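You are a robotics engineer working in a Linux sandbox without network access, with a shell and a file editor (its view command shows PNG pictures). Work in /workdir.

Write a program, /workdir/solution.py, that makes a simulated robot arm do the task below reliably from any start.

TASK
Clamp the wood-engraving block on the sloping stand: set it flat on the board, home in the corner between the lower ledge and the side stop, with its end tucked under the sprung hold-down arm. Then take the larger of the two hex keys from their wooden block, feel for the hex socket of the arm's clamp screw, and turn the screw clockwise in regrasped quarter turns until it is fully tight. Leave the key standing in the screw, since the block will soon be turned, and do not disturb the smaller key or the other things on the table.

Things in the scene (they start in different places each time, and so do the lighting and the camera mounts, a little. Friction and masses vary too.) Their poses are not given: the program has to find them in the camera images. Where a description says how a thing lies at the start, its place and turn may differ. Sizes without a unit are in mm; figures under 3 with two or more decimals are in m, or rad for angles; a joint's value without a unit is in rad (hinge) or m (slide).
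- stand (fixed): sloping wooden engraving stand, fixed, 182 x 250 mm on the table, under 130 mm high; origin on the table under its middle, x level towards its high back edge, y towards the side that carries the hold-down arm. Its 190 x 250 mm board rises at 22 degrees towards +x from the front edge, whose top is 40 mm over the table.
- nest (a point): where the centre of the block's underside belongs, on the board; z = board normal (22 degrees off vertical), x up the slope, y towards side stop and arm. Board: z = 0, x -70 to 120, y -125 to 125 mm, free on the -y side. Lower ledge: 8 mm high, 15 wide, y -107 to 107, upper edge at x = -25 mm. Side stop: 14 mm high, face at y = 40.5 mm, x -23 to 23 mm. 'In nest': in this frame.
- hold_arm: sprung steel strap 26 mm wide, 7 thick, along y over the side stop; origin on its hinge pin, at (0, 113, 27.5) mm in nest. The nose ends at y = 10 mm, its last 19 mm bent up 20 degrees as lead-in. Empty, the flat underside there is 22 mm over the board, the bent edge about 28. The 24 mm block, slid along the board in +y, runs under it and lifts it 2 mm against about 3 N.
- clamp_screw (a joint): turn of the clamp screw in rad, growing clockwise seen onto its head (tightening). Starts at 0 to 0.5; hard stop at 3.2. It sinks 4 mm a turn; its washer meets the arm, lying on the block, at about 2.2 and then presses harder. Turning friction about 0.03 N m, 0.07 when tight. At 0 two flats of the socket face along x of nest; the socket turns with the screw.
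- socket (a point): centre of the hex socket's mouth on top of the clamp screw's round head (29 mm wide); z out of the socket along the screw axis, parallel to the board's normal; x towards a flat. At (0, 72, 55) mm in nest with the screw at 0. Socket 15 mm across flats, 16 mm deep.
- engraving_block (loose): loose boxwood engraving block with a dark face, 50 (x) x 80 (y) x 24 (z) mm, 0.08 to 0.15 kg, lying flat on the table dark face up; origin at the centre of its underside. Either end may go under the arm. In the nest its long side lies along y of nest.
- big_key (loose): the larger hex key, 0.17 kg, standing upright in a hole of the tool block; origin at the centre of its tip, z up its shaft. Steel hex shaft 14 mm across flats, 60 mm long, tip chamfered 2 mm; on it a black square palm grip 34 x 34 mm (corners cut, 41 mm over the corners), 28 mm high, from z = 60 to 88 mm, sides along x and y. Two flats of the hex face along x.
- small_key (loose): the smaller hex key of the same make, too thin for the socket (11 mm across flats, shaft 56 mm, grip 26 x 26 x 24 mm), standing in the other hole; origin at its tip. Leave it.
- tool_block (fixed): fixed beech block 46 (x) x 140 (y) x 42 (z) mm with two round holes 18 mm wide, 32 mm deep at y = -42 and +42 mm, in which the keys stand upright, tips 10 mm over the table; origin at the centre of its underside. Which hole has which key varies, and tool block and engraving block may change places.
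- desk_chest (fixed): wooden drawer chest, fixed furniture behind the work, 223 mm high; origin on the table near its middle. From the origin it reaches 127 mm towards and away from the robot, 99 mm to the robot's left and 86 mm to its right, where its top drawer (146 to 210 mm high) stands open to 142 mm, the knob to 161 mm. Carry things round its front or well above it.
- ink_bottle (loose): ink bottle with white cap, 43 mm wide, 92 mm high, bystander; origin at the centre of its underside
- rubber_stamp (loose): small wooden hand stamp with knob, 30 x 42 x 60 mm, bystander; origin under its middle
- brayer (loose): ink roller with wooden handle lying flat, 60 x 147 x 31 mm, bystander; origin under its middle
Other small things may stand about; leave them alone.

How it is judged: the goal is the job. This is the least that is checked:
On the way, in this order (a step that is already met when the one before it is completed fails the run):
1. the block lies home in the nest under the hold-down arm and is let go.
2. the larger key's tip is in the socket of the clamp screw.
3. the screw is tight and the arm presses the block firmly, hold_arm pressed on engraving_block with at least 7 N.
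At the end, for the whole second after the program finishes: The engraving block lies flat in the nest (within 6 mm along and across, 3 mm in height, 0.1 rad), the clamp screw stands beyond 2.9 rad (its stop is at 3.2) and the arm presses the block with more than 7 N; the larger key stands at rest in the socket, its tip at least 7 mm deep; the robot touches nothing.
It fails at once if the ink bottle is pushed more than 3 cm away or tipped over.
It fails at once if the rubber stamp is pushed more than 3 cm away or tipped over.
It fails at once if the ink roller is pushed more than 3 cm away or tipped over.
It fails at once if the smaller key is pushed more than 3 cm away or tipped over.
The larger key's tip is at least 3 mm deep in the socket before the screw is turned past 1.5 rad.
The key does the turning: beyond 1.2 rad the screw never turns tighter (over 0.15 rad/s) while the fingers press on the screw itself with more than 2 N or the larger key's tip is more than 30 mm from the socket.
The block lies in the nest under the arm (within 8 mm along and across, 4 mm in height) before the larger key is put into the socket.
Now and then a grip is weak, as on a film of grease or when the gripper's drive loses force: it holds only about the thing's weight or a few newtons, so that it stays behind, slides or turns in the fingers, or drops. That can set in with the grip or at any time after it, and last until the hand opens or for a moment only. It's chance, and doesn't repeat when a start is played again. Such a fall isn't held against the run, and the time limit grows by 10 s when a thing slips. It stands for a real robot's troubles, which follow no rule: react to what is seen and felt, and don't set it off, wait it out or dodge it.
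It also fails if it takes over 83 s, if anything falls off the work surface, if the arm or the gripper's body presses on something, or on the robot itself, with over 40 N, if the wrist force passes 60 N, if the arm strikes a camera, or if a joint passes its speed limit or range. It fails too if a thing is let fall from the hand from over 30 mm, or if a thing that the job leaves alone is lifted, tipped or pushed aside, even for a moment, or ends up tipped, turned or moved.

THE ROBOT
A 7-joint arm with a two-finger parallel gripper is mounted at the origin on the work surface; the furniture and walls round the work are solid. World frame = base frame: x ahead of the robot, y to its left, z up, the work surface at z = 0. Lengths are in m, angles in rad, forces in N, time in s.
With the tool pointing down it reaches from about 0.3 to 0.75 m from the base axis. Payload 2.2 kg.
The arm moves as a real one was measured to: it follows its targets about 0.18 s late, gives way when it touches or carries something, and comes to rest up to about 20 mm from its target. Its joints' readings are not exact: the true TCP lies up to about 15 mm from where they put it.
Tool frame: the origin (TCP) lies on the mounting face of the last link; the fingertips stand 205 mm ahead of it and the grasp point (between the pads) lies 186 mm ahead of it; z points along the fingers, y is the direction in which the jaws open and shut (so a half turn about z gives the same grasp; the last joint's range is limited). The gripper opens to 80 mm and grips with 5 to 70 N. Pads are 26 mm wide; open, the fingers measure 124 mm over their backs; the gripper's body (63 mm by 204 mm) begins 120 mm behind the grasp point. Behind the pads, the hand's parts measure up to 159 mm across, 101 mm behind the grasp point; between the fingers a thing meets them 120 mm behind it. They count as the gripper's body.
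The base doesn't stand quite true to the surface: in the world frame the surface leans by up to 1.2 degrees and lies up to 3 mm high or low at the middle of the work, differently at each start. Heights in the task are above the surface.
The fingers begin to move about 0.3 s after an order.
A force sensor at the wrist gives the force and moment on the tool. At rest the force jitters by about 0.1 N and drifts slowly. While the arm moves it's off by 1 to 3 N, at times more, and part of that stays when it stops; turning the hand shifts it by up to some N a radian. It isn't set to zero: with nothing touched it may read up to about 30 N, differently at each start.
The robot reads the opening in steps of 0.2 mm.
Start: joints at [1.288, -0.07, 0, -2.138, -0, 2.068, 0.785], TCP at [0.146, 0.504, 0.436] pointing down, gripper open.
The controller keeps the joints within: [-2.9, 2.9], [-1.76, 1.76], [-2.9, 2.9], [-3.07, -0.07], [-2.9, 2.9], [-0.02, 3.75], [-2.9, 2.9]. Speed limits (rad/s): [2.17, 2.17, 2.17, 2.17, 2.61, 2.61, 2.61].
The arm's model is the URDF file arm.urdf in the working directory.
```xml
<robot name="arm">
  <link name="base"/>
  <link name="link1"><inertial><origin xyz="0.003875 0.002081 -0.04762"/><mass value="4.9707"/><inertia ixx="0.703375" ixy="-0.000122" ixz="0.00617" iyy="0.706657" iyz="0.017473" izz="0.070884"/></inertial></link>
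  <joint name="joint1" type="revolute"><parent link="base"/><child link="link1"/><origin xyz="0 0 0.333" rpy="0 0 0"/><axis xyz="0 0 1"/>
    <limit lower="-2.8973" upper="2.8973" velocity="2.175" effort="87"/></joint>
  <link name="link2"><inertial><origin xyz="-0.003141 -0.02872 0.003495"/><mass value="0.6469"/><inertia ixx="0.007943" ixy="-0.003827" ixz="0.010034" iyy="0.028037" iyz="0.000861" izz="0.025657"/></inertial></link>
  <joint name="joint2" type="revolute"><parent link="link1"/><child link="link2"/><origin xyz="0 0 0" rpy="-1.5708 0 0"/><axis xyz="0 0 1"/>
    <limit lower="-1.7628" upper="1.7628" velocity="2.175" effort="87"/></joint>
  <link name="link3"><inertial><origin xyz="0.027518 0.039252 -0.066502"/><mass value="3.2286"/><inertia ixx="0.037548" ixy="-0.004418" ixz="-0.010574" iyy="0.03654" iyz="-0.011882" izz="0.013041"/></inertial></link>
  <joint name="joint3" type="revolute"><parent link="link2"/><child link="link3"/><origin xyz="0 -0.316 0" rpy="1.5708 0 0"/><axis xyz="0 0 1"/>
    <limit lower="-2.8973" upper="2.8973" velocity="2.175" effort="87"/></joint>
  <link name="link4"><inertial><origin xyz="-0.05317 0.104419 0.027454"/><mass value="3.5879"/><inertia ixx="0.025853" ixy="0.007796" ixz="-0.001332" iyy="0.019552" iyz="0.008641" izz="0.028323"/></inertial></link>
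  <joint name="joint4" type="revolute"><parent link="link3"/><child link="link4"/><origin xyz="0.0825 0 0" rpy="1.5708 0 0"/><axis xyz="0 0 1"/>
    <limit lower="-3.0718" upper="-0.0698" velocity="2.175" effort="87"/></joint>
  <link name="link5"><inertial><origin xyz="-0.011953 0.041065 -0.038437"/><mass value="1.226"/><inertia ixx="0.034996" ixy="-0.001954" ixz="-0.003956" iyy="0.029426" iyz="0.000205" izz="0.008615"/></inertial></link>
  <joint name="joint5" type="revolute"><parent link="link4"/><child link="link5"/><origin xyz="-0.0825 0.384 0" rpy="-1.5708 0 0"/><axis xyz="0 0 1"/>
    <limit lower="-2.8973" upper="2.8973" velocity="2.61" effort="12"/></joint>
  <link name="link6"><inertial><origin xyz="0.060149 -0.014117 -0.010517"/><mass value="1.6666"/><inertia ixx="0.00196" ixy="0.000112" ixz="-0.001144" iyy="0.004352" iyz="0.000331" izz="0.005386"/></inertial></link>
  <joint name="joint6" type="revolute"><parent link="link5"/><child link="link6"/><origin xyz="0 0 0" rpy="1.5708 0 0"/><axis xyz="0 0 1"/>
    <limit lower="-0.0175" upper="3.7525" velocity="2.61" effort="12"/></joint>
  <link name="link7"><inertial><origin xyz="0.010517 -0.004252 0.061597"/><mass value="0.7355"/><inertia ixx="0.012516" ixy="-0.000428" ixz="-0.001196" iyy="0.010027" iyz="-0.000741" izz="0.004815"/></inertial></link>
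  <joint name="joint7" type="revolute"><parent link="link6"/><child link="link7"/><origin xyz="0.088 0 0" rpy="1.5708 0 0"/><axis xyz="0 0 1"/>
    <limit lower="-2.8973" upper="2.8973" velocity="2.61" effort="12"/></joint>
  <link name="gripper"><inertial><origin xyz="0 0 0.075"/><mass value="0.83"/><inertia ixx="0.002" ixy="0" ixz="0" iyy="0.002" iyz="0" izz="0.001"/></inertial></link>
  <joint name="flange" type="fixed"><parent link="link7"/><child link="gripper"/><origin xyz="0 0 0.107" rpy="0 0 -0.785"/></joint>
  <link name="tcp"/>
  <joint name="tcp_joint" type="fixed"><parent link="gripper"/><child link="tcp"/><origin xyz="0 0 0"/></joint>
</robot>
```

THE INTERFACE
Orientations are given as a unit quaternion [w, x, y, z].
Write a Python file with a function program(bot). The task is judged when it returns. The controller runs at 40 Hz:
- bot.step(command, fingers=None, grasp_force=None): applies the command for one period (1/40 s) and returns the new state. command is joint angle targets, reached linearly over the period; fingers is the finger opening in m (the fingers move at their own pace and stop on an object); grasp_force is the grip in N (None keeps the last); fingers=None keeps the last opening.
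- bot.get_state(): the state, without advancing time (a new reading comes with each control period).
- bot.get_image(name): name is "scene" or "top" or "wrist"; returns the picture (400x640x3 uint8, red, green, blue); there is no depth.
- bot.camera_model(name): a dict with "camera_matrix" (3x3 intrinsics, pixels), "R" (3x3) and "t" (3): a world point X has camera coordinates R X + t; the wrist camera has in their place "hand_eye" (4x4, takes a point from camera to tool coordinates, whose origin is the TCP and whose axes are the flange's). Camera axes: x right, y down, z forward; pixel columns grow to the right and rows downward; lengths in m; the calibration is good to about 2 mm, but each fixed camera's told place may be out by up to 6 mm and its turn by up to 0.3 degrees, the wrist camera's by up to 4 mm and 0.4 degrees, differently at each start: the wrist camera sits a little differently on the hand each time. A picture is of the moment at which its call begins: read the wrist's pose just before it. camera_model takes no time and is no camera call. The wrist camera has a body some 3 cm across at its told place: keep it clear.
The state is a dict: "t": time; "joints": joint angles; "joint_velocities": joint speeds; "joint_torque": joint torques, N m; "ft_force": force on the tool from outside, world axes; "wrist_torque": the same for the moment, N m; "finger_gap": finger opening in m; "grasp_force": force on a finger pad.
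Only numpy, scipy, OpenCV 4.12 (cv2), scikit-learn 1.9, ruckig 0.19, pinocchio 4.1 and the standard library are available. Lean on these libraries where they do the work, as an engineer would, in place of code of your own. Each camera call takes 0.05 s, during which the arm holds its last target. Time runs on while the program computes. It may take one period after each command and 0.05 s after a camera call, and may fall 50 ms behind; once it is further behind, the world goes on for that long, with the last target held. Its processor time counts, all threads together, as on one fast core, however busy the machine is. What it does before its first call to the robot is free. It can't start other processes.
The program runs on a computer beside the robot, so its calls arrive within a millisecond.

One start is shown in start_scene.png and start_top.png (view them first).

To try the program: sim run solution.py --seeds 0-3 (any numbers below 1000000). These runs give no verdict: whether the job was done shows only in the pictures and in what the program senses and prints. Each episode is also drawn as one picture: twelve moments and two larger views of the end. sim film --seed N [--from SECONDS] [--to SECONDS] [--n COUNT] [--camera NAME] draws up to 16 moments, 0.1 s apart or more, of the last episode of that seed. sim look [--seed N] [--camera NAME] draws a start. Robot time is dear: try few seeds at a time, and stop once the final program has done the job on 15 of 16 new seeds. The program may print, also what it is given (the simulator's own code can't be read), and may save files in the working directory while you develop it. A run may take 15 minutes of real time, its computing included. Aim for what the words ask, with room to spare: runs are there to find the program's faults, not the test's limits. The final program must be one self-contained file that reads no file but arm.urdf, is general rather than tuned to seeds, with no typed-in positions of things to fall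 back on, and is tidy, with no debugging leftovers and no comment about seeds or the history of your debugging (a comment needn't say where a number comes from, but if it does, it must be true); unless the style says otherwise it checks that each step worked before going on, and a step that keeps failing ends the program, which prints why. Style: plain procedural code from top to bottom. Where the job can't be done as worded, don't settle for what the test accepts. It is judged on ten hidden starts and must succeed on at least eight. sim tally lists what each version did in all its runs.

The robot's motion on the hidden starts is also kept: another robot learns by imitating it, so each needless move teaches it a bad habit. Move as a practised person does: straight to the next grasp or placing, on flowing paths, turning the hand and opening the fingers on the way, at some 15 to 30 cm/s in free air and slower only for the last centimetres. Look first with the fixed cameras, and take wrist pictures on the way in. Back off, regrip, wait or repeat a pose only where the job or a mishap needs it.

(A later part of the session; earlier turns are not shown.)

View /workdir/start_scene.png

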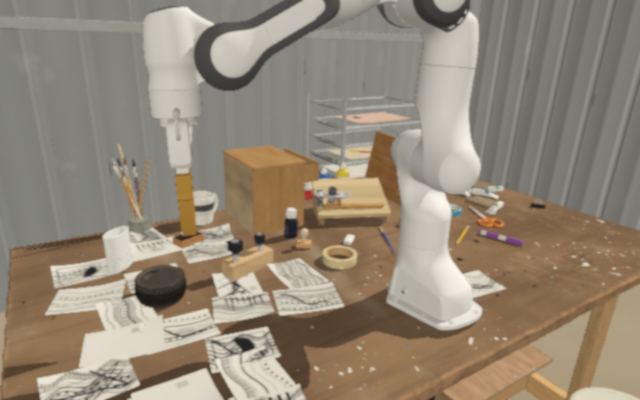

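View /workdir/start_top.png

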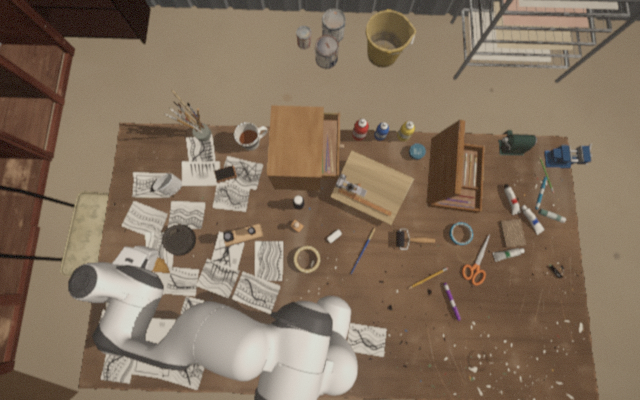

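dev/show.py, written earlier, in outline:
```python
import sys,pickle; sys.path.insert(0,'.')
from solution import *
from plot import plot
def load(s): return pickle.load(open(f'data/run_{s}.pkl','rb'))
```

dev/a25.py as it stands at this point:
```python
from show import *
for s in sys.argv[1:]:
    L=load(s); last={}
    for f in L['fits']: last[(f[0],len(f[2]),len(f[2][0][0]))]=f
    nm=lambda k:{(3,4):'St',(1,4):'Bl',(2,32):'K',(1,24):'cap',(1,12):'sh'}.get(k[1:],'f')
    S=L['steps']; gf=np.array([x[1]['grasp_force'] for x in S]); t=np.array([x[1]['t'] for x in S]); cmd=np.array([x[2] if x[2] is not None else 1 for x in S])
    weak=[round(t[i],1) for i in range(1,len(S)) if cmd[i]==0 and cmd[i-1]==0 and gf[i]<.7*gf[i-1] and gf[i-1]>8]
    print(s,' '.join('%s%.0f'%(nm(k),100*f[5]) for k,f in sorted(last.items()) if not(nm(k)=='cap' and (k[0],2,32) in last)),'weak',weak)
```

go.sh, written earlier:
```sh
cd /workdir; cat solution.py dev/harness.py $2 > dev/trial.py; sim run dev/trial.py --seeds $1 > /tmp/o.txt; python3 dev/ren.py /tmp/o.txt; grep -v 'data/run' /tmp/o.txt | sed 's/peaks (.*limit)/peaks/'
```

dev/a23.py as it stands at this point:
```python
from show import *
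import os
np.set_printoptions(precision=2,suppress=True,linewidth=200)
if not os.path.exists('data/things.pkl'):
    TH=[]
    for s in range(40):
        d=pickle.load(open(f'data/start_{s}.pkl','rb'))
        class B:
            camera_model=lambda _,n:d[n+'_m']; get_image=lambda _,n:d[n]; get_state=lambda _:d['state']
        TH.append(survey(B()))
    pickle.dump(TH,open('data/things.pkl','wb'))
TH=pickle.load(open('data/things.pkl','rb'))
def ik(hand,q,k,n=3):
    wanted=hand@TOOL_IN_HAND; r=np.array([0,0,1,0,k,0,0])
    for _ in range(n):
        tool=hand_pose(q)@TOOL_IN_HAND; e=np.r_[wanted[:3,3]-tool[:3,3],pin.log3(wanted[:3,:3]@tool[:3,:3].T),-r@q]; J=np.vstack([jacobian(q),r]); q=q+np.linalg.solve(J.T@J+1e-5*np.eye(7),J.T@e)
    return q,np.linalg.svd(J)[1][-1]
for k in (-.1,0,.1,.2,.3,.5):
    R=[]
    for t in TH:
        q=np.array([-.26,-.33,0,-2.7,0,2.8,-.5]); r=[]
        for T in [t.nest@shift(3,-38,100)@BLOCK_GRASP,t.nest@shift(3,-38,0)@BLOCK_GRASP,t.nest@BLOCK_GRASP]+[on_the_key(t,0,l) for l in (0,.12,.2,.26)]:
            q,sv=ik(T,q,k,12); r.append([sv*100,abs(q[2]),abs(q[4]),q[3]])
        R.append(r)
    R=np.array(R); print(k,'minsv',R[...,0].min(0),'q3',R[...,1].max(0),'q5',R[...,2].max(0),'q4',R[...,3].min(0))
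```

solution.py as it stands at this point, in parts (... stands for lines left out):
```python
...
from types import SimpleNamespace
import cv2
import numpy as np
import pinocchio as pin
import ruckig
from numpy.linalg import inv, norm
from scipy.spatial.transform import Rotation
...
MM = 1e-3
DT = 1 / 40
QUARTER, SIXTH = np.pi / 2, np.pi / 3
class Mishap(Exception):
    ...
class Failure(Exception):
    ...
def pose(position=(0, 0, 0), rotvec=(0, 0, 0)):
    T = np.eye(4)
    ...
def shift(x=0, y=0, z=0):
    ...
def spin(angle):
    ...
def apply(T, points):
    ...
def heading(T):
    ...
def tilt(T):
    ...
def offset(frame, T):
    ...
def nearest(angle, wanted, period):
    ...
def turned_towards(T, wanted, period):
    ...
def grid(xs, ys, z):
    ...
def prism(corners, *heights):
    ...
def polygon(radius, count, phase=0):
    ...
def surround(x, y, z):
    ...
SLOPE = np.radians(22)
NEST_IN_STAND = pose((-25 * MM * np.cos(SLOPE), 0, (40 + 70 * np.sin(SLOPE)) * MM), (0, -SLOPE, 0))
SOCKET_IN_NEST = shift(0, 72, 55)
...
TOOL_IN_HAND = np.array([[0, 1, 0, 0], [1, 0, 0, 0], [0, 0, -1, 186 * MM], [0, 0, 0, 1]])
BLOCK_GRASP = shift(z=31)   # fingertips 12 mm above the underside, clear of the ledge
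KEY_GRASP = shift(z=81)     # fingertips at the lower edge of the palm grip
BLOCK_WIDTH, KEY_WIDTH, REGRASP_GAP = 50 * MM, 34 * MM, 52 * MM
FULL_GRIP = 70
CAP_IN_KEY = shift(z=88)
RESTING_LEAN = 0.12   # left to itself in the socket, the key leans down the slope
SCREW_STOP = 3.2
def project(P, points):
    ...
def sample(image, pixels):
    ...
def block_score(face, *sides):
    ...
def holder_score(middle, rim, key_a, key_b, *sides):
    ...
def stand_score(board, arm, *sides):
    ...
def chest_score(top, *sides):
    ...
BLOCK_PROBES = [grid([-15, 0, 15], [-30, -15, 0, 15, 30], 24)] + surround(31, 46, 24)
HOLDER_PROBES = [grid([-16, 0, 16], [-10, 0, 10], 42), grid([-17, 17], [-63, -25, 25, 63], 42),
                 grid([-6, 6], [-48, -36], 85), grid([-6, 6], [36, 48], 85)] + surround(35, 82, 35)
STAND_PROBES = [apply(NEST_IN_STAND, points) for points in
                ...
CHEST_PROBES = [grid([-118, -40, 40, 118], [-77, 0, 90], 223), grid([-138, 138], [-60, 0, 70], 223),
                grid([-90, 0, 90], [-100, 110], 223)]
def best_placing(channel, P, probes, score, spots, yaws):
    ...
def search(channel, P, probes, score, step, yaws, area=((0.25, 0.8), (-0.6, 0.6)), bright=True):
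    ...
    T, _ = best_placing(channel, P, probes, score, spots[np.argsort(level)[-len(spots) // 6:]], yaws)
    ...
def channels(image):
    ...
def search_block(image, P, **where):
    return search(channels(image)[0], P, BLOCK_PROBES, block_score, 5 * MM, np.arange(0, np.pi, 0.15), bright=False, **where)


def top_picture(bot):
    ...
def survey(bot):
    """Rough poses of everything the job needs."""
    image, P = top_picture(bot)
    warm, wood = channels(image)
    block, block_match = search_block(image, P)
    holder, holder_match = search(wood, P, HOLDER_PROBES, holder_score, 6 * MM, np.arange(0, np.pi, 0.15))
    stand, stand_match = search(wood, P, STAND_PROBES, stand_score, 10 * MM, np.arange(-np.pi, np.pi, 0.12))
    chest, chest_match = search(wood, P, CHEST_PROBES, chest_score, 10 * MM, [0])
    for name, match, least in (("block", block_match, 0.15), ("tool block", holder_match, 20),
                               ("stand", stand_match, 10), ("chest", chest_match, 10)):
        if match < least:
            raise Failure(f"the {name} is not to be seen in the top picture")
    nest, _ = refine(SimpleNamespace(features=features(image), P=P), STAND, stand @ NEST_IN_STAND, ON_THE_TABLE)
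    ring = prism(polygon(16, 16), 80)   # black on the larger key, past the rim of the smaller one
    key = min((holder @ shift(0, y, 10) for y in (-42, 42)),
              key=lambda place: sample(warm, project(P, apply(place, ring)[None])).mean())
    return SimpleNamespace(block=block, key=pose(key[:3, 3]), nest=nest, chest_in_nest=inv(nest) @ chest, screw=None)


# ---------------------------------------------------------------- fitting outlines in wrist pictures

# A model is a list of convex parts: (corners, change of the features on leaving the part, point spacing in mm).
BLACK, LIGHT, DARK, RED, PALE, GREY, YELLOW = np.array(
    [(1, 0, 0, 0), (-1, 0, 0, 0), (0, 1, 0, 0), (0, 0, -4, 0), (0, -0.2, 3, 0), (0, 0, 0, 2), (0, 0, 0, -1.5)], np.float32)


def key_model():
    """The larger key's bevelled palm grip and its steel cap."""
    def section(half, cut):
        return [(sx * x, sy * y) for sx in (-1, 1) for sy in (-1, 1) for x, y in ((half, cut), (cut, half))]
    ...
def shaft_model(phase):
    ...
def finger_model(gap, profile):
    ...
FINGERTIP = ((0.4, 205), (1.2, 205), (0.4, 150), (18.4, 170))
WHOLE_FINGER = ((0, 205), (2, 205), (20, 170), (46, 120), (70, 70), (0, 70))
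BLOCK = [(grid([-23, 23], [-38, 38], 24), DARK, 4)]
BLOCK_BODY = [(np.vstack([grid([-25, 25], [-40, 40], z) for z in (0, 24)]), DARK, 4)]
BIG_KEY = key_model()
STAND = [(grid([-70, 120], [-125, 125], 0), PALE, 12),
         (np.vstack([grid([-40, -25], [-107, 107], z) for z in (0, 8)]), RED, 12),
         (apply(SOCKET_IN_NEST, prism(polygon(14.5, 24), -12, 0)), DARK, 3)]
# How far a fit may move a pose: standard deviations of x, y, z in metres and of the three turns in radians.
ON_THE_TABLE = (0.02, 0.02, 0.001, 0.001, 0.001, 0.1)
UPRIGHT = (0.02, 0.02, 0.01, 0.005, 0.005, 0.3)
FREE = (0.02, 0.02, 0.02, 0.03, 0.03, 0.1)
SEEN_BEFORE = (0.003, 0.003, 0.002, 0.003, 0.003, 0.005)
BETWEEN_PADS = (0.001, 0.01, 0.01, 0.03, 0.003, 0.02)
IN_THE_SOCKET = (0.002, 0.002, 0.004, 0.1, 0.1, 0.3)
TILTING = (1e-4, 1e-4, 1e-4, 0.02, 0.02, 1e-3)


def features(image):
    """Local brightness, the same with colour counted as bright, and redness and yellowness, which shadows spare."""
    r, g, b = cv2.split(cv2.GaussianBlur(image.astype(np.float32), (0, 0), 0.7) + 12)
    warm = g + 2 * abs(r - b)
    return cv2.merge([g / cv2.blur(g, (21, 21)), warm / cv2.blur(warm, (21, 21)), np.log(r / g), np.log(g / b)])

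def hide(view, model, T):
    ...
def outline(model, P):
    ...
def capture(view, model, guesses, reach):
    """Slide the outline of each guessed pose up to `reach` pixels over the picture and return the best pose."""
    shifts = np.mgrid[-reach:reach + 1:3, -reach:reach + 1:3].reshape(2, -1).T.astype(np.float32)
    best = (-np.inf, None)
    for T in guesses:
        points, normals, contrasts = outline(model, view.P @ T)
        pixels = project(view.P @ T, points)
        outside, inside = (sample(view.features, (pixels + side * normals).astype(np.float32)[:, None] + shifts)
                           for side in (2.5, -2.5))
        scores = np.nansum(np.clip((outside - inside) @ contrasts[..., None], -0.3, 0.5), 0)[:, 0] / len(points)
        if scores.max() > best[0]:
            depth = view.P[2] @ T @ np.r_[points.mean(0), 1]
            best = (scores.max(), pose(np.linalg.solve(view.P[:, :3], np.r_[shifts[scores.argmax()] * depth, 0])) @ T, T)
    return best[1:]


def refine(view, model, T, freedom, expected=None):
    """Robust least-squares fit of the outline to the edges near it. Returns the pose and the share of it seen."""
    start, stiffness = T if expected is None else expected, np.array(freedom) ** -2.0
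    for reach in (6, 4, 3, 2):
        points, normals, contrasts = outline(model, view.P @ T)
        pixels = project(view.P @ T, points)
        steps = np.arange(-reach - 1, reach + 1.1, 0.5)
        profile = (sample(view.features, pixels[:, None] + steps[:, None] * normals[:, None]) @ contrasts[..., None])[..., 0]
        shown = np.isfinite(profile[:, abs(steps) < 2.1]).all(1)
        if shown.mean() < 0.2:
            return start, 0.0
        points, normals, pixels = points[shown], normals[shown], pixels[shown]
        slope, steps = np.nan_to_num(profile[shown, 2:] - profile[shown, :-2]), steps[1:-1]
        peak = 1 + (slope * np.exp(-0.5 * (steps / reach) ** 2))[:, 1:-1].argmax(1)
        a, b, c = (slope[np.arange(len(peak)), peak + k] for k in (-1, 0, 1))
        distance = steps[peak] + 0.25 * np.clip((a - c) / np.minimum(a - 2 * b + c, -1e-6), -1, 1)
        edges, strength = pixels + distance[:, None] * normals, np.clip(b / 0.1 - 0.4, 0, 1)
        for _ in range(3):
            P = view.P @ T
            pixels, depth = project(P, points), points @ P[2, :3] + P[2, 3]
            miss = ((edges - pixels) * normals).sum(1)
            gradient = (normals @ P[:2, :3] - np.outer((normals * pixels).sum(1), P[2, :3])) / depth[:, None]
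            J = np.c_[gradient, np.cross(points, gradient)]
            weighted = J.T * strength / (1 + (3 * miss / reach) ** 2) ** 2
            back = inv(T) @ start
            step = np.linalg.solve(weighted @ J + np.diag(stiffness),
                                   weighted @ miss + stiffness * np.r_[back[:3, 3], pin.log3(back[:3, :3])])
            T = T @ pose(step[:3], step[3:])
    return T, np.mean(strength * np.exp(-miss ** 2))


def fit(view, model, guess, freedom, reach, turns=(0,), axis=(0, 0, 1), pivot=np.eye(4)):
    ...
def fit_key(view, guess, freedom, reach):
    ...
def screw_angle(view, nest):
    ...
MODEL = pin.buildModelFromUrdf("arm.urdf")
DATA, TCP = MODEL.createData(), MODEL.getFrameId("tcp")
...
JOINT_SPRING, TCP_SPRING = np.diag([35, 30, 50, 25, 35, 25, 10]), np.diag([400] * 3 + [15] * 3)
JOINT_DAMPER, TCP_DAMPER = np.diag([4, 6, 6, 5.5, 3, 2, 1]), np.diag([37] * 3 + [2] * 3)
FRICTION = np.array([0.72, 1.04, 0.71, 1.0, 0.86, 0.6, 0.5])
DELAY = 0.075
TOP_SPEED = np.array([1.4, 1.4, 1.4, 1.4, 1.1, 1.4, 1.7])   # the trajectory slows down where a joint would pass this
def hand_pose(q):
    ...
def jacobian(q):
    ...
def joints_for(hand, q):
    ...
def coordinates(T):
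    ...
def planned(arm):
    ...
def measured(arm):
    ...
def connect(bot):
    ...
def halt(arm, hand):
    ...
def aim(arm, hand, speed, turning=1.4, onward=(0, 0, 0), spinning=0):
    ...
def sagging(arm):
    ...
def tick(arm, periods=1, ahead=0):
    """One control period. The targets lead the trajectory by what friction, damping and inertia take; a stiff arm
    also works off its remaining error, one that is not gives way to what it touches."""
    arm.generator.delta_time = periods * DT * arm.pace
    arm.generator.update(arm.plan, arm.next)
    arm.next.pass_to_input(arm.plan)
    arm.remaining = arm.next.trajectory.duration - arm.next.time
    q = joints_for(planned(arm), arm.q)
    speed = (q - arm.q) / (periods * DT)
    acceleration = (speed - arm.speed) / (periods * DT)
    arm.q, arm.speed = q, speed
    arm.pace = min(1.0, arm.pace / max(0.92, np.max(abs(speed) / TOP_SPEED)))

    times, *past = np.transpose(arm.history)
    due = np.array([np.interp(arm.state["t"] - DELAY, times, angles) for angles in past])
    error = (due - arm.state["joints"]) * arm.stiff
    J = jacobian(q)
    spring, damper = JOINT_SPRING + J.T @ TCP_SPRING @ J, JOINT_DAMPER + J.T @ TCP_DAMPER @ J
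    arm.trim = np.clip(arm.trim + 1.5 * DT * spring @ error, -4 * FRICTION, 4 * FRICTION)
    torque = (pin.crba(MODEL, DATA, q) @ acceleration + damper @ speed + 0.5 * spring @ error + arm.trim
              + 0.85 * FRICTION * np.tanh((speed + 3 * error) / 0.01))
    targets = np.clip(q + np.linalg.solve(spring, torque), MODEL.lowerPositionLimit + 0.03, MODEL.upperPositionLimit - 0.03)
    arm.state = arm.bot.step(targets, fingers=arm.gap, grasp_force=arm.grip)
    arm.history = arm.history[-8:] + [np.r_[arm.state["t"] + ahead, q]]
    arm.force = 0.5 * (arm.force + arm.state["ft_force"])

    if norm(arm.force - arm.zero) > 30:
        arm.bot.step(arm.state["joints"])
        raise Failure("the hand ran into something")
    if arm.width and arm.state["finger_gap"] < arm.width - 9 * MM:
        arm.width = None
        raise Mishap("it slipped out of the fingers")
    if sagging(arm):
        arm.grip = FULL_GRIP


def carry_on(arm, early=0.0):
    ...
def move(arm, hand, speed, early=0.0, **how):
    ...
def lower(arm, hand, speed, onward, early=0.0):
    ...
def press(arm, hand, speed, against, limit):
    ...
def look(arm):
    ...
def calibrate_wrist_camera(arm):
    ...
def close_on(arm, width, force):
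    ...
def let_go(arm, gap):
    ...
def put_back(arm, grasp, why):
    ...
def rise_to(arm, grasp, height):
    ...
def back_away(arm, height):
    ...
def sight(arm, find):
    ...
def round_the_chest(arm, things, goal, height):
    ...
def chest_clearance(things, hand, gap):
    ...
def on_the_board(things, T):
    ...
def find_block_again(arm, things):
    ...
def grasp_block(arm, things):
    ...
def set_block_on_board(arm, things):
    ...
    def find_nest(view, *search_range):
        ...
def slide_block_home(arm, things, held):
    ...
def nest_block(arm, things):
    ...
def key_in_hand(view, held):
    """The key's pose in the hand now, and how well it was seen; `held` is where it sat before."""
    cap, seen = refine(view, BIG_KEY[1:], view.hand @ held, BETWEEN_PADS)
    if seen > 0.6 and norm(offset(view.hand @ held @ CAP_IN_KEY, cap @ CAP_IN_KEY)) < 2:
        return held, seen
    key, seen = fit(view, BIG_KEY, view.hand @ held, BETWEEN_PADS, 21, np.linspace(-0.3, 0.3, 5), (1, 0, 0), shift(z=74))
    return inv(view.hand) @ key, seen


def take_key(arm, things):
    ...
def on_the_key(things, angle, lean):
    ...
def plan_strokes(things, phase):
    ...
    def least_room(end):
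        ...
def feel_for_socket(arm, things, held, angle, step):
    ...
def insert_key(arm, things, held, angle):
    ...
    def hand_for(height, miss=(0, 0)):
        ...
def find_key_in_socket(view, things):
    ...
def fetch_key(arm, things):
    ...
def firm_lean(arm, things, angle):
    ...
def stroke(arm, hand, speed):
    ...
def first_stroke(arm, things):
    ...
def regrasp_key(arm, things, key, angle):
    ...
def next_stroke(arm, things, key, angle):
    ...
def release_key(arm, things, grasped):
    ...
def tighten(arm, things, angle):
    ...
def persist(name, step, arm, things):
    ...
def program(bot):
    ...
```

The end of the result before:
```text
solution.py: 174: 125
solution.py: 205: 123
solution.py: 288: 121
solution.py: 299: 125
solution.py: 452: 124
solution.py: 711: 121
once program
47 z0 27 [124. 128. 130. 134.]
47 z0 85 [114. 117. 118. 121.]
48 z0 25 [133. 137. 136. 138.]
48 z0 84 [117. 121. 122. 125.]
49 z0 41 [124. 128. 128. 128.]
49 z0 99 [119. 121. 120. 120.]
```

```bash
cd /workdir && python3 - <<'E'
s=open('solution.py').read()
def rep(a,b):
    global s
    assert s.count(a)==1,(s.count(a),a)
    s=s.replace(a,b)
rep('''    return search(channels(image)[0], P, BLOCK_PROBES, block_score, 5 * MM, np.arange(0, np.pi, 0.15), bright=False, **where)''','''    warm, _ = channels(image)
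    return search(warm, P, BLOCK_PROBES, block_score, 5 * MM, np.arange(0, np.pi, 0.15), bright=False, **where)''')
rep('''np.array(
    [(1, 0, 0, 0), (-1, 0, 0, 0), (0, 1, 0, 0), (0, 0, -4, 0), (0, -0.2, 3, 0), (0, 0, 0, 2), (0, 0, 0, -1.5)], np.float32)''','''np.float32(
    [(1, 0, 0, 0), (-1, 0, 0, 0), (0, 1, 0, 0), (0, 0, -4, 0), (0, -0.2, 3, 0), (0, 0, 0, 2), (0, 0, 0, -1.5)])''')
rep('''            best = (scores.max(), pose(np.linalg.solve(view.P[:, :3], np.r_[shifts[scores.argmax()] * depth, 0])) @ T, T)''','''            moved = np.linalg.solve(view.P[:, :3], np.r_[shifts[scores.argmax()] * depth, 0])
            best = (scores.max(), pose(moved) @ T, T)''')
rep('''return the best pose."""''','''return the best pose
    and the guess that it came from."""''')
rep('''        profile = (sample(view.features, pixels[:, None] + steps[:, None] * normals[:, None]) @ contrasts[..., None])[..., 0]''','''        across = pixels[:, None] + steps[:, None] * normals[:, None]
        profile = (sample(view.features, across) @ contrasts[..., None])[..., 0]''')
rep('''    targets = np.clip(q + np.linalg.solve(spring, torque), MODEL.lowerPositionLimit + 0.03, MODEL.upperPositionLimit - 0.03)''','''    targets = q + np.linalg.solve(spring, torque)
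    targets = np.clip(targets, MODEL.lowerPositionLimit + 0.03, MODEL.upperPositionLimit - 0.03)''')
rep('''    key, seen = fit(view, BIG_KEY, view.hand @ held, BETWEEN_PADS, 21, np.linspace(-0.3, 0.3, 5), (1, 0, 0), shift(z=74))''','''    swings = np.linspace(-0.3, 0.3, 5)
    key, seen = fit(view, BIG_KEY, view.hand @ held, BETWEEN_PADS, 21, swings, (1, 0, 0), shift(z=74))''')
open('solution.py','w').write(s)
E
awk 'length>120{print FILENAME": "FNR": "length}' solution.py; sed -n 590,960p solution.py
```

```text
    points = apply(inv(things.nest @ things.chest_in_nest) @ hand, np.vstack([np.array(fingers) * MM, body])) / MM
    boxes = (((-127, -86, 0), (127, 99, 223)), ((-113, -142, 146), (113, -86, 212)))
    return min(np.maximum(low - points, points - high).max(1).min() for low, high in boxes)


# ---------------------------------------------------------------- the block

def on_the_board(things, T):
    x, y, z = offset(things.nest, T)
    return -80 < x < 130 and abs(y) < 135 and z > -10


def find_block_again(arm, things):
    """Look for the block below the place where the hand lost it, on the table and on the board, then from the top."""
    hand = measured(arm)
    arm.gap = 70 * MM
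    if on_the_board(things, hand):
        move(arm, things.nest @ shift(0, -30, 170), 0.2)
    else:
        move(arm, pose((*hand[:2, 3], 0.2), (0, 0, heading(hand))), 0.2)
    view = look(arm)
    guesses = [search_block(view.image, view.P, area=[(at - 0.18, at + 0.18) for at in hand[:2, 3]])[0],
               things.nest @ search_block(view.image, view.P @ things.nest, area=((-0.06, 0.11), (-0.12, 0.1)))[0]]
    block, seen = max((fit(view, BLOCK, guess, FREE, 9) for guess in guesses), key=lambda found: found[1])
    if seen > 0.55:
        return block
    block, match = search_block(*top_picture(arm.bot))
    if match < 0.3:
        raise Failure("the block is nowhere to be seen with its dark face up")
    return block


def grasp_block(arm, things):
    block = turned_towards(find_block_again(arm, things) if things.block is None else things.block,
                           heading(things.nest), np.pi)
    things.block = None
    if chest_clearance(things, block @ BLOCK_GRASP, 70 * MM) < -5:
        raise Failure("the block lies too close to the chest to be grasped")
    arm.gap = 70 * MM
    lower(arm, block @ shift(z=150), 0.3, 0.12, early=0.3)
    block = sight(arm, lambda view: fit(view, BLOCK, block, UPRIGHT, 33, turns=(-0.12, 0, 0.12)))
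    if block is not None:
        lower(arm, block @ shift(z=74), 0.18, 0.08)
        block = sight(arm, lambda view: fit(view, BLOCK, block, UPRIGHT, 12))
    if block is None:
        raise Mishap("the wrist camera does not find the block")
    move(arm, block @ BLOCK_GRASP, 0.08, early=0.2)
    close_on(arm, BLOCK_WIDTH, 30)
    return block


def set_block_on_board(arm, things):
    """Carry the block to the board and put it down short of the hold-down arm. Returns its pose in the hand."""
    held = inv(BLOCK_GRASP)
    above = things.nest @ shift(3, -38, 100) @ BLOCK_GRASP
    round_the_chest(arm, things, above, 170)
    lower(arm, above, 0.25, 0.1, early=0.3)

    def find_nest(view, *search_range):
        hide(view, BLOCK_BODY, view.hand @ held)
        return fit(view, STAND, things.nest, *search_range)

    nest = sight(arm, lambda view: find_nest(view, FREE, 36, (-0.06, 0, 0.06)))
    if nest is None:
        raise Failure("the wrist camera does not find the stand")
    things.nest = nest
    lower(arm, nest @ shift(3, -38, 36) @ BLOCK_GRASP, 0.15, 0.07)

    view = look(arm)
    block, seen = fit(view, BLOCK, view.hand @ held, BETWEEN_PADS, 12, (-0.2, 0, 0.2), (1, 0, 0), shift(z=18))
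    nest, nest_seen = find_nest(view, SEEN_BEFORE, 9)
    if nest_seen > 0.45:
        things.nest = nest
    nest, held = things.nest, inv(view.hand) @ block
    if seen < 0.45 or tilt(held) > 0.15:
        arm.zero = arm.force
        press(arm, nest @ shift(6, -60, -5) @ BLOCK_GRASP, 0.04, nest[:3, 2], 10)
        let_go(arm, 70 * MM)
        raise Mishap("the block has turned in the fingers")
    lower(arm, nest @ shift(2, -37, 4) @ inv(held), 0.07, 0.015)
    arm.zero = arm.force
    press(arm, nest @ shift(1.5, -36, -4) @ inv(held), 0.015, nest[:3, 2], 2.5)
    return held


def slide_block_home(arm, things, held):
    """Slide the block along the ledge to the side stop, let go, and check the result while the hand rises."""
    nest = things.nest
    _, y, z = offset(nest, measured(arm) @ held)
    if y < -15:
        move(arm, nest @ shift(-1.5, -7, z) @ inv(held), 0.045, onward=0.02 * nest[:3, 1])
    press(arm, nest @ shift(-1.5, 6, z) @ inv(held), 0.02, -nest[:3, 1], 9)
    halt(arm, measured(arm))
    let_go(arm, 64 * MM)
    back_away(arm, 100)
    carry_on(arm, 0.45)
    view = look(arm)
    nest, seen = fit(view, STAND, nest, SEEN_BEFORE, 9)
    if seen > 0.45:
        things.nest = nest
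    block, seen = fit(view, BLOCK, things.nest, UPRIGHT, 12)
    if seen < 0.45 or np.abs(offset(things.nest, block)).max() > 3 or abs(heading(inv(things.nest) @ block)) > 0.05:
        raise Mishap("the block is not home")
    things.screw = screw_angle(view, things.nest)


def nest_block(arm, things):
    block = grasp_block(arm, things)
    x, y, _ = offset(things.nest, block)
    if on_the_board(things, block) and abs(x) < 40 and y > -42:
        held = inv(measured(arm)) @ block
        arm.zero = arm.force
    else:
        aim(arm, block @ shift(z=160), 0.25)
        rise_to(arm, block @ BLOCK_GRASP, 65)
        held = set_block_on_board(arm, things)
    slide_block_home(arm, things, held)


# ---------------------------------------------------------------- the key

def key_in_hand(view, held):
    """The key's pose in the hand now, and how well it was seen; `held` is where it sat before."""
    cap, seen = refine(view, BIG_KEY[1:], view.hand @ held, BETWEEN_PADS)
    if seen > 0.6 and norm(offset(view.hand @ held @ CAP_IN_KEY, cap @ CAP_IN_KEY)) < 2:
        return held, seen
    swings = np.linspace(-0.3, 0.3, 5)
    key, seen = fit(view, BIG_KEY, view.hand @ held, BETWEEN_PADS, 21, swings, (1, 0, 0), shift(z=74))
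    return inv(view.hand) @ key, seen


def take_key(arm, things):
    """Draw the larger key from its hole. Returns its pose in the hand and the direction of a flat of its shaft."""
    above = things.key @ shift(z=180)
    arm.gap = 56 * MM
    round_the_chest(arm, things, above, 195)
    lower(arm, above, 0.3, 0.1, early=0.3)
    key = sight(arm, lambda view: fit_key(view, things.key, UPRIGHT, 36))
    if key is not None:
        key = turned_towards(key, heading(above), QUARTER)
        lower(arm, key @ shift(z=130), 0.15, 0.07)
        key = sight(arm, lambda view: fit_key(view, key, UPRIGHT, 12))
    if key is None:
        raise Mishap("the larger key is not standing in the tool block")
    things.key = key
    move(arm, key @ KEY_GRASP, 0.08, early=0.2)
    close_on(arm, KEY_WIDTH, 50)

    aim(arm, key @ shift(z=205), 0.18)
    rise_to(arm, key @ KEY_GRASP, 35)
    view = look(arm)
    found, seen = fit(view, BIG_KEY, view.hand @ inv(KEY_GRASP), BETWEEN_PADS, 18)
    if seen < 0.45 or offset(view.hand @ inv(KEY_GRASP), found)[2] < -9:
        put_back(arm, key @ KEY_GRASP, "the key slides in the fingers")
    hide(view, BIG_KEY, found)
    shafts = {phase: refine(view, shaft_model(phase), found @ CAP_IN_KEY, TILTING) for phase in (0, SIXTH / 2)}
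    phase = max(shafts, key=lambda phase: shafts[phase][1])
    rise_to(arm, key @ KEY_GRASP, 75)
    return inv(view.hand) @ shafts[phase][0] @ inv(CAP_IN_KEY), phase


def on_the_key(things, angle, lean):
    """Hand pose on the key in the socket, at an angle about its axis and leaning down the slope."""
    return (things.nest @ SOCKET_IN_NEST @ shift(z=-9) @ pose(rotvec=(0, -lean, 0)) @ spin(angle)
            @ shift(z=-8) @ KEY_GRASP)


def plan_strokes(things, phase):
    """The hand's angle at which the key fits the socket, and the one at which strokes end, clear of the drawer."""
    angles = np.radians(np.arange(-100, 71, 5))
    room = np.array([chest_clearance(things, on_the_key(things, a, RESTING_LEAN), REGRASP_GAP) for a in angles])

    def least_room(end):
        return room[(angles > end - 0.05) & (angles < end + QUARTER + 0.1)].min()

    end = max(angles[angles < -0.4], key=lambda end: min(least_room(end), 15) - abs(end + 0.9))
    fitting = nearest(-things.screw - phase, end + QUARTER, SIXTH)
    if least_room(fitting - QUARTER) > 8:
        return fitting, fitting - QUARTER
    return nearest(fitting, end + QUARTER - SIXTH / 2, SIXTH), end


def feel_for_socket(arm, things, held, angle, step):
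    """Press the key down, turning it by `step` wherever it stops short. Returns its pose in the hand once it is in."""
    socket = things.nest @ SOCKET_IN_NEST
    arm.zero, arm.stiff = arm.force, False
    for _ in range(5):
        press(arm, socket @ shift(z=-22) @ spin(angle) @ inv(held), 0.02, socket[:3, 2], 5)
        view = look(arm)
        now, seen = key_in_hand(view, held)
        held = now if seen > 0.45 else held
        if offset(socket, view.hand @ held)[2] < -11.5:
            return held, True
        angle += step
        move(arm, planned(arm) @ spin(step), 0.02)
    return held, False


def insert_key(arm, things, held, angle):
    """Line the key up with the socket on the way down and feel it in; failing that, try places round about."""
    def hand_for(height, miss=(0, 0)):
        return things.nest @ SOCKET_IN_NEST @ shift(*miss, height) @ spin(angle) @ inv(held)

    round_the_chest(arm, things, hand_for(45), 225)
    lower(arm, hand_for(45), 0.2, 0.06, early=0.25)
    for miss, step in (((0, 0), -0.2), ((0, 0), 0.2), ((2, 0), -0.2), ((-1, 2), 0.2), ((-1, -2), -0.2)):
        for height, speed, onward in ((20, 0.1, 0.04), (4, 0.04, 0.02)):
            view = look(arm)
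            now, seen = key_in_hand(view, held)
            held = now if seen > 0.45 else held
            hide(view, BIG_KEY, view.hand @ held)
            hide(view, shaft_model(0), view.hand @ held @ CAP_IN_KEY)
            nest, seen = fit(view, STAND, things.nest, SEEN_BEFORE, 9)
            if seen > 0.45:
                things.nest = nest
            lower(arm, hand_for(height, miss), speed, onward)
        held, inside = feel_for_socket(arm, things, held, angle, step)
        if inside:
            return
        back_away(arm, 35)
        carry_on(arm, 0.2)
        move(arm, hand_for(35), 0.1, early=0.1)
    raise Failure("the key does not go into the socket")


def find_key_in_socket(view, things):
    socket = things.nest @ SOCKET_IN_NEST
    guess = socket @ shift(z=-17) @ pose(rotvec=(0, -0.08, 0)) @ spin(heading(inv(socket) @ view.hand))
    key, seen = fit_key(view, guess, IN_THE_SOCKET, 24)
    x, y, z = offset(socket, key)
    return key, seen if np.hypot(x, y) < 7 and z < -8 else 0.0


def fetch_key(arm, things):
    """Bring the key into the socket. Returns the angle at which the hand holds it there."""
    held, phase = take_key(arm, things)
    angle, things.stroke_end = plan_strokes(things, phase)
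    try:
        insert_key(arm, things, held, angle)
    except Mishap:
        if norm(offset(on_the_key(things, angle, 0), measured(arm))) > 70:
            raise Failure("the key has dropped on the way to the screw") from None
        halt(arm, measured(arm))
        key, angle = release_key(arm, things, angle)
        regrasp_key(arm, things, key, angle)
    return angle


# ---------------------------------------------------------------- the screw

def firm_lean(arm, things, angle):
    """Canted in the socket, the key bears more torque before it rides over the flats. This is the most lean that
    keeps the elbow off its limit and the wrist off its singularity."""
    q, most = arm.q, RESTING_LEAN
    for lean in np.arange(RESTING_LEAN, 0.225, 0.01):
        q = joints_for(on_the_key(things, angle, lean), q)
        if q[3] < -3.0 or abs(q[4]) > 1.1 or q[5] > 3.21:
            break
        most = lean
    return most


def stroke(arm, hand, speed):
    """Turn the key clockwise to this hand pose, but stop if the torque passes its peak: the screw has then stalled
    and the key begins to ride over. Tells whether it did. The torque is the last joint's, less friction and inertia."""
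    aim(arm, hand, 0.05, turning=speed)
    torques, peak, gap = [], 0.0, arm.state["finger_gap"]
    while arm.remaining > 0.15:
        before = arm.state["joint_velocities"][6]
        tick(arm)
        rate = arm.state["joint_velocities"][6]
        if arm.state["finger_gap"] > gap + 1.5 * MM:
            raise Mishap("it twists in the fingers")
        if max(abs(rate - speed), abs(before - speed)) < 0.1 * speed:
            torques.append(arm.state["joint_torque"][6] - FRICTION[6] - 0.07 * rate - 0.055 * (rate - before) / DT)
        if len(torques) >= 5:
            torque = np.mean(torques[-4:])
            peak = max(peak, torque)
            if peak > 0.19 and torque < peak - 0.035:
                halt(arm, measured(arm))
                return True
    return False


def first_stroke(arm, things):
    hand = planned(arm)
    return stroke(arm, hand @ spin(things.stroke_end - heading(inv(things.nest) @ hand)), 1.2)


def regrasp_key(arm, things, key, angle):
    """With the fingers open round the standing key, swing to this angle and close."""
    move(arm, key @ spin(angle - heading(inv(things.nest) @ key)) @ KEY_GRASP, 0.05, early=0.25, turning=1.6)
    close_on(arm, KEY_WIDTH, FULL_GRIP)
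    arm.stiff = False


def next_stroke(arm, things, key, angle):
    """Regrasp and turn: briskly while the screw is loose, slowly, canted and pressed in once its washer bears."""
    regrasp_key(arm, things, key, angle)
    if things.screw < 2.2:
        speed, lean, push = 1.0, RESTING_LEAN + 0.02, shift()
    else:
        speed, lean, push = 0.6, firm_lean(arm, things, angle), shift(z=-5)
    move(arm, on_the_key(things, angle - 0.25 * speed, lean) @ push, 0.05, turning=speed, spinning=-speed)
    return stroke(arm, on_the_key(things, things.stroke_end, lean) @ push, speed)


def release_key(arm, things, grasped):
    """Let go and find the key again. At rest it settles against the flats of the socket, so its turn since it was
    grasped at the angle `grasped` is the screw's, but for any flat that it has ridden over."""
    let_go(arm, REGRASP_GAP)
    halt(arm, measured(arm))
    arm.stiff = True
    key = sight(arm, lambda view: find_key_in_socket(view, things))
    if key is None:
        raise Failure("the key is no longer standing in the socket")
    hand = heading(inv(things.nest) @ measured(arm))
    flats = nearest(heading(inv(things.nest) @ key), hand + 0.2, QUARTER)
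    things.screw += grasped - flats
    if things.screw > SCREW_STOP + SIXTH / 2:
        things.screw -= SIXTH
    return key, flats


def tighten(arm, things, angle):
    """Turn in quarter strokes until the screw stalls at its stop, or stalls again just short of it."""
    key, stalls, tight = None, 0, False
    for _ in range(8):
        try:
            stalled = first_stroke(arm, things) if key is None else next_stroke(arm, things, key, angle - 0.1)
        except Mishap as why:
            print(f"Turning the key: {why}.")
            halt(arm, measured(arm))
            stalled = False
        key, flats = release_key(arm, things, angle)
        settled = tilt(inv(things.nest) @ key) > 0.6 * RESTING_LEAN   # a key jammed between two flats stays upright
        stalls += stalled
        tight = stalled and settled and things.screw > SCREW_STOP - (0.06 if stalls == 1 else 0.2)
        if tight:
            break
        angle = nearest(flats, things.stroke_end + 1.3, QUARTER)
    back_away(arm, 70)
    carry_on(arm, -0.2)
    if not tight:
        raise Failure(f"the key keeps slipping with the screw at about {things.screw:.2f} rad")


# ---------------------------------------------------------------- the job

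def persist(name, step, arm, things):
    for _ in range(4):
        try:
            return step(arm, things)
        except Mishap as why:
            print(f"{name}: {why}.")
            arm.stiff = True
    raise Failure(f"{name.lower()} keeps going wrong")


def program(bot):
    try:
        things = survey(bot)
        arm = connect(bot)
        calibrate_wrist_camera(arm)
        persist("Nesting the block", nest_block, arm, things)
        angle = persist("Fetching the key", fetch_key, arm, things)
        tighten(arm, things, angle)
        print(f"Done: the block is clamped, and the key standing in the screw shows {things.screw:.2f} rad.")
    except Failure as why:
        print(f"Stopped: {why}.")
```

```bash
cd /workdir && python3 - <<'E'
s=open('solution.py').read()
s=s.replace('''wherever it stops short. Returns its pose in the hand once it is in."""''','''wherever it stops short. Returns its pose in the hand and whether
    it is in."""''')
s=s.replace("seen > 0.45","seen > WELL_SEEN").replace("seen < 0.45","seen < WELL_SEEN")
s=s.replace('''TILTING = (1e-4, 1e-4, 1e-4, 0.02, 0.02, 1e-3)
''','''TILTING = (1e-4, 1e-4, 1e-4, 0.02, 0.02, 1e-3)
WELL_SEEN = 0.45   # share of an outline that must match for a fit to be trusted
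''')
s=s.replace('''    if seen < WELL_SEEN or np.abs(offset(things.nest, block)).max() > 3 or abs(heading(inv(things.nest) @ block)) > 0.05:''','''    home = np.abs(offset(things.nest, block)).max() < 3 and abs(heading(inv(things.nest) @ block)) < 0.05
    if seen < WELL_SEEN or not home:''')
open('solution.py','w').write(s)
E
awk 'length>120{print FILENAME": "FNR": "length}' solution.py; python3 - <<'E'
import sys,re; sys.path.insert(0,'dev')
from show import *
np.set_printoptions(precision=1,suppress=True,linewidth=200)
for s in [12,13,14,21,26,30,31,35,39]+list(range(40,50)):
    L=load(s); k=[f[0] for f in L['fits'] if len(f[2])==2 and f[0]>2][0]-1
    f=[f for f in L['fits'] if f[0]==k and len(f[2])==1][-1]; n=[f for f in L['fits'] if f[0]<=k and len(f[2])==3 and f[5]>.45][-1]
    print(s,offset(n[4],f[4]),'%.3f'%heading(inv(n[4])@f[4]),end=' | ')
TH=pickle.load(open('data/things.pkl','rb')); print()
print('block',np.sort([chest_clearance(t,turned_towards(t.block,heading(t.nest),np.pi)@BLOCK_GRASP,.07) for t in TH])[:8])
print('key',np.sort([min(chest_clearance(t,pose(t.key[:3,3])@spin(a)@KEY_GRASP,.056) for a in (-.78,0,.78)) for t in TH])[:8])
print(inv(inv(TOOL_IN_HAND))@np.array(L['wrist_m']['hand_eye'])[:,3]*1e3)
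E
```

```text
12 [ 0.2 -0.2 -0.2] -0.001 | 13 [ 0.3 -0.1  0.6] 0.000 | 14 [0.1 0.2 0.4] 0.002 | 21 [ 0.3 -0.5 -1. ] -0.000 | 26 [ 0.3 -0.3  0.1] 0.002 | 30 [ 0.3 -0.3 -0.3] 0.005 | 31 [ 0.4 -0.2  0. ] 0.002 | 35 [ 0.3 -0.3 -0.6] 0.002 | 39 [ 0.2 -0.3 -0.4] 0.001 | 40 [ 0.  -0.4 -0.9] -0.002 | 41 [0.1 0.  0.7] -0.001 | 42 [0.2 0.  0.5] 0.002 | 43 [ 0.5 -0.9  0.9] -0.000 | 44 [0.8 0.  2.6] -0.008 | 45 [ 0.1 -0.2 -0.2] 0.000 | 46 [0.1 0.1 0.1] -0.000 | 47 [ 0.2 -0.7  0.3] -0.001 | 48 [ 0.  -0.2 -0.3] 0.001 | 49 [ 0.8 -0.3  0.5] 0.000 | 
block [-7.   2.4  7.1 12.9 15.5 24.7 27.6 36.6]
key [-5.4 10.8 15.8 26.4 32.5 36.7 36.8 37. ]
[  -9.    82.1  166.8 1000. ]
```

```bash
cd /workdir && python3 - <<'E'
import sys,re; sys.path.insert(0,'dev')
from show import *
np.set_printoptions(precision=1,suppress=True,linewidth=200)
TH=pickle.load(open('data/things.pkl','rb')); ims=[]
for s,t in enumerate(TH):
    ch=t.nest@t.chest_in_nest; B=turned_towards(t.block,heading(t.nest),np.pi)@BLOCK_GRASP
    b=chest_clearance(t,B,.07); k=[chest_clearance(t,pose(t.key[:3,3])@spin(a)@KEY_GRASP,.056) for a in (-.78,-.4,0,.4,.78,1.57)]
    if b<16 or min(k)<16:
        print(s,'block %.0f'%b,offset(ch,B),'%.2f'%heading(B),'key',np.array(k),offset(ch,t.key))
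        if b<5 or min(k)<5:
            d=pickle.load(open(f'data/start_{s}.pkl','rb')); P=np.array(d['top_m']['camera_matrix'])@np.c_[d['top_m']['R'],d['top_m']['t']]
            im=cv2.resize(d['top'],None,fx=4,fy=4,interpolation=cv2.INTER_CUBIC)
            for T,pts,c in ((ch,grid([-127,127],[-86,99],223),(0,255,0)),(ch,grid([-127,127],[-86,99],0),(0,0,255)),(B,grid([-102,102],[-32,32],192),(255,0,0))):
                for u in project(P@T,pts): cv2.circle(im,tuple(int(x) for x in (u+.5)*4),3,c,-1)
            ims.append(im[300:900,700:1350])
cv2.imwrite('pics/t.png',np.hstack(ims)[...,::-1])
E
```

View /workdir/pics/t.png

```text
12 block 40 [-114.7  213.8   31. ] 0.68 key [10.8 23.6 26.2 47.6 66.6 72.1] [-234.4  153.8   10. ]
14 block 2 [-228.8  131.2   31. ] -0.07 key [150.2 175.5 212.7 175.5 150.2 142.7] [-145.1  343.7   10. ]
25 block -7 [-67.8 194.1  31. ] 0.93 key [22.2 19.  15.8 35.9 59.3 83.5] [-245.8  124.7   10. ]
28 block 15 [-91.1 219.6  31. ] -2.09 key [124.7 114.6 118.3 130.9 150.7 186. ] [-348.3  216.1   10. ]
29 block 7 [-89.4 205.9  31. ] 0.87 key [ 71.9  61.9  65.5  71.9  92.7 133.2] [-295.5  157.1   10. ]
31 block 13 [-63.5 215.5  31. ] 0.98 key [ 1.  13.9 -5.4 24.3 39.3 62.3] [-224.6  120.2   10. ]
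```

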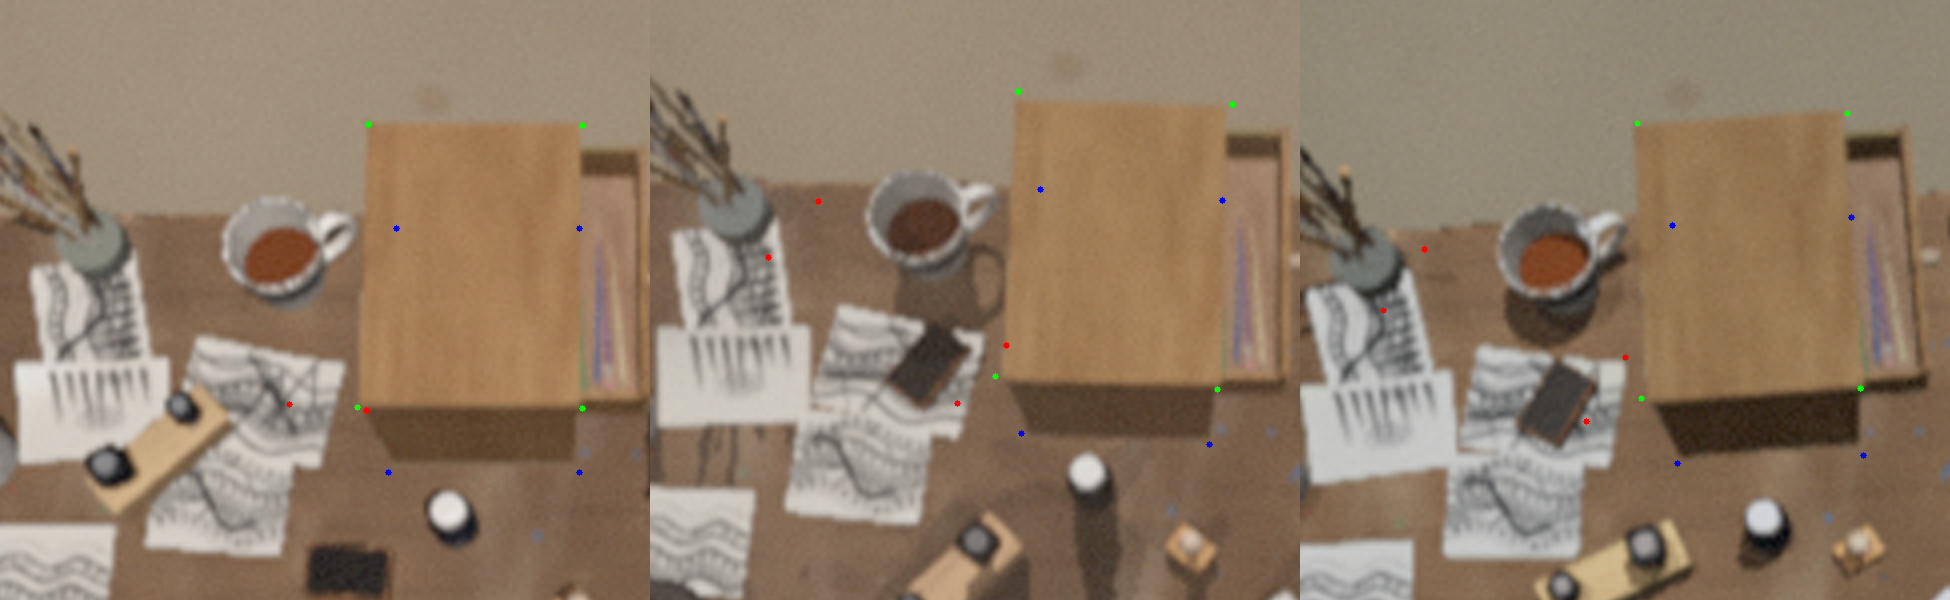

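```bash
cd /workdir && python3 - <<'E'
s=open('solution.py').read()
def rep(a,b):
    global s
    assert s.count(a)==1,(s.count(a),a)
    s=s.replace(a,b)
rep('''def grasp_block(arm, things):
''','''def choose_block_grasp(things, block):
    """The grasp in the block's middle or, if the chest is in the way, off the middle and with the hand tipped aside.
    Returns both the hand's pose on the block and the block's pose in the hand once the pads have squared it."""
    def grasp(along, tip):
        return BLOCK_GRASP @ shift(y=along) @ pose(rotvec=(0, tip, 0))

    ways = [(along, tip) for along in (0, -15, 15) for tip in (0, -0.08, 0.08)]
    room = {way: chest_clearance(things, block @ grasp(*way), 70 * MM) for way in ways}
    along, tip = max(ways, key=lambda way: min(room[way], 12) - np.count_nonzero(way))
    if room[along, tip] < -5:
        raise Failure("the block lies too close to the chest to be grasped")
    return grasp(along, tip), inv(grasp(along, 0))


def grasp_block(arm, things):
    """Returns the block's pose and its pose in the hand."""
''')
rep('''    if chest_clearance(things, block @ BLOCK_GRASP, 70 * MM) < -5:
        raise Failure("the block lies too close to the chest to be grasped")
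    arm.gap = 70 * MM
    lower(arm, block @ shift(z=150), 0.3, 0.12, early=0.3)''','''    grasp, held = choose_block_grasp(things, block)
    arm.gap = 70 * MM
    lower(arm, block @ grasp @ shift(z=120), 0.3, 0.12, early=0.3)''')
rep("lower(arm, block @ shift(z=74), 0.18, 0.08)","lower(arm, block @ grasp @ shift(z=43), 0.18, 0.08)")
rep('''    move(arm, block @ BLOCK_GRASP, 0.08, early=0.2)
    close_on(arm, BLOCK_WIDTH, 30)
    return block
''','''    move(arm, block @ grasp, 0.08, early=0.2)
    close_on(arm, BLOCK_WIDTH, 30)
    return block, held
''')
rep('''def set_block_on_board(arm, things):''','''def set_block_on_board(arm, things, held):''')
rep('''    held = inv(BLOCK_GRASP)
    above = things.nest @ shift(3, -38, 100) @ BLOCK_GRASP''','''    above = things.nest @ shift(3, -38, 100) @ inv(held)''')
rep("lower(arm, nest @ shift(3, -38, 36) @ BLOCK_GRASP, 0.15, 0.07)","lower(arm, nest @ shift(3, -38, 36) @ inv(held), 0.15, 0.07)")
rep('''    block = grasp_block(arm, things)
''','''    block, held = grasp_block(arm, things)
''')
rep('''        aim(arm, block @ shift(z=160), 0.25)
        rise_to(arm, block @ BLOCK_GRASP, 65)
        held = set_block_on_board(arm, things)''','''        grasp = planned(arm)
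        aim(arm, grasp @ shift(z=130), 0.25)
        rise_to(arm, grasp, 65)
        held = set_block_on_board(arm, things, held)''')
rep('''    home = np.abs(offset(things.nest, block)).max() < 3 and abs''','''    home = (abs(offset(things.nest, block)) < (3, 3, 5)).all() and abs''')
rep('''        key = turned_towards(key, heading(above), QUARTER)
''','''        key = max((key @ spin(quarters * QUARTER) for quarters in range(4)), key=ease)
''')
rep('''    above = things.key @ shift(z=180)
''','''    def ease(key):
        return min(chest_clearance(things, key @ KEY_GRASP, 56 * MM), 15) - 5 * abs(heading(inv(above) @ key))

    above = things.key @ shift(z=180)
''')
open('solution.py','w').write(s)
E
awk 'length>120{print FILENAME": "FNR": "length}' solution.py; python3 -m pyflakes solution.py; bash dev/go.sh 25,29,31; python3 dev/a25.py 25 29 31
```

```text
seed 25: ran (36.6 s, 0.2 s of it while the program computed)
  peaks: {'wrist_N': 12.24, 'joint_speed': 0.79}
  printed:
    26.2 Turning the key: it twists in the fingers.
    35.3 Done: the block is clamped, and the key standing in the screw shows 3.21 rad.
seed 29: ran (32.42 s, 0.17 s of it while the program computed)
  peaks: {'wrist_N': 22.46, 'joint_speed': 0.63}
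  printed:
    31.1 Done: the block is clamped, and the key standing in the screw shows 3.22 rad.
seed 31: ran (42.31 s, 0.18 s of it while the program computed)
  peaks: {'wrist_N': 13.72, 'joint_speed': 0.72}
  printed:
    16.7 Fetching the key: it slipped out of the fingers.
    21.4 Fetching the key: the grip has gone weak.
    41.0 Done: the block is clamped, and the key standing in the screw shows 3.15 rad.
seed 25 drawn, picture: /workdir/pics/film_79_25.png
seed 29 drawn, picture: /workdir/pics/film_79_29.png
seed 31 drawn, picture: /workdir/pics/film_79_31.png
3 run
25 St73 f66 Bl92 Bl93 St75 Bl84 St75 Bl89 St71 K96 K91 sh65 K92 cap99 St72 cap99 St72 cap99 K88 K83 K83 K84 weak [np.float64(25.6), np.float64(25.7)]
29 St71 f67 Bl94 Bl89 St43 St79 Bl85 St73 Bl83 St65 K62 K90 sh98 K94 cap99 St51 cap98 St68 cap98 K89 K86 K77 weak []
31 St65 f60 Bl90 Bl91 St72 Bl96 St64 Bl88 St66 K92 K87 K87 K85 K86 K86 sh90 K91 cap96 St74 cap98 St73 cap97 K85 K90 K86 weak [np.float64(16.4), np.float64(16.7), np.float64(19.8)]
```

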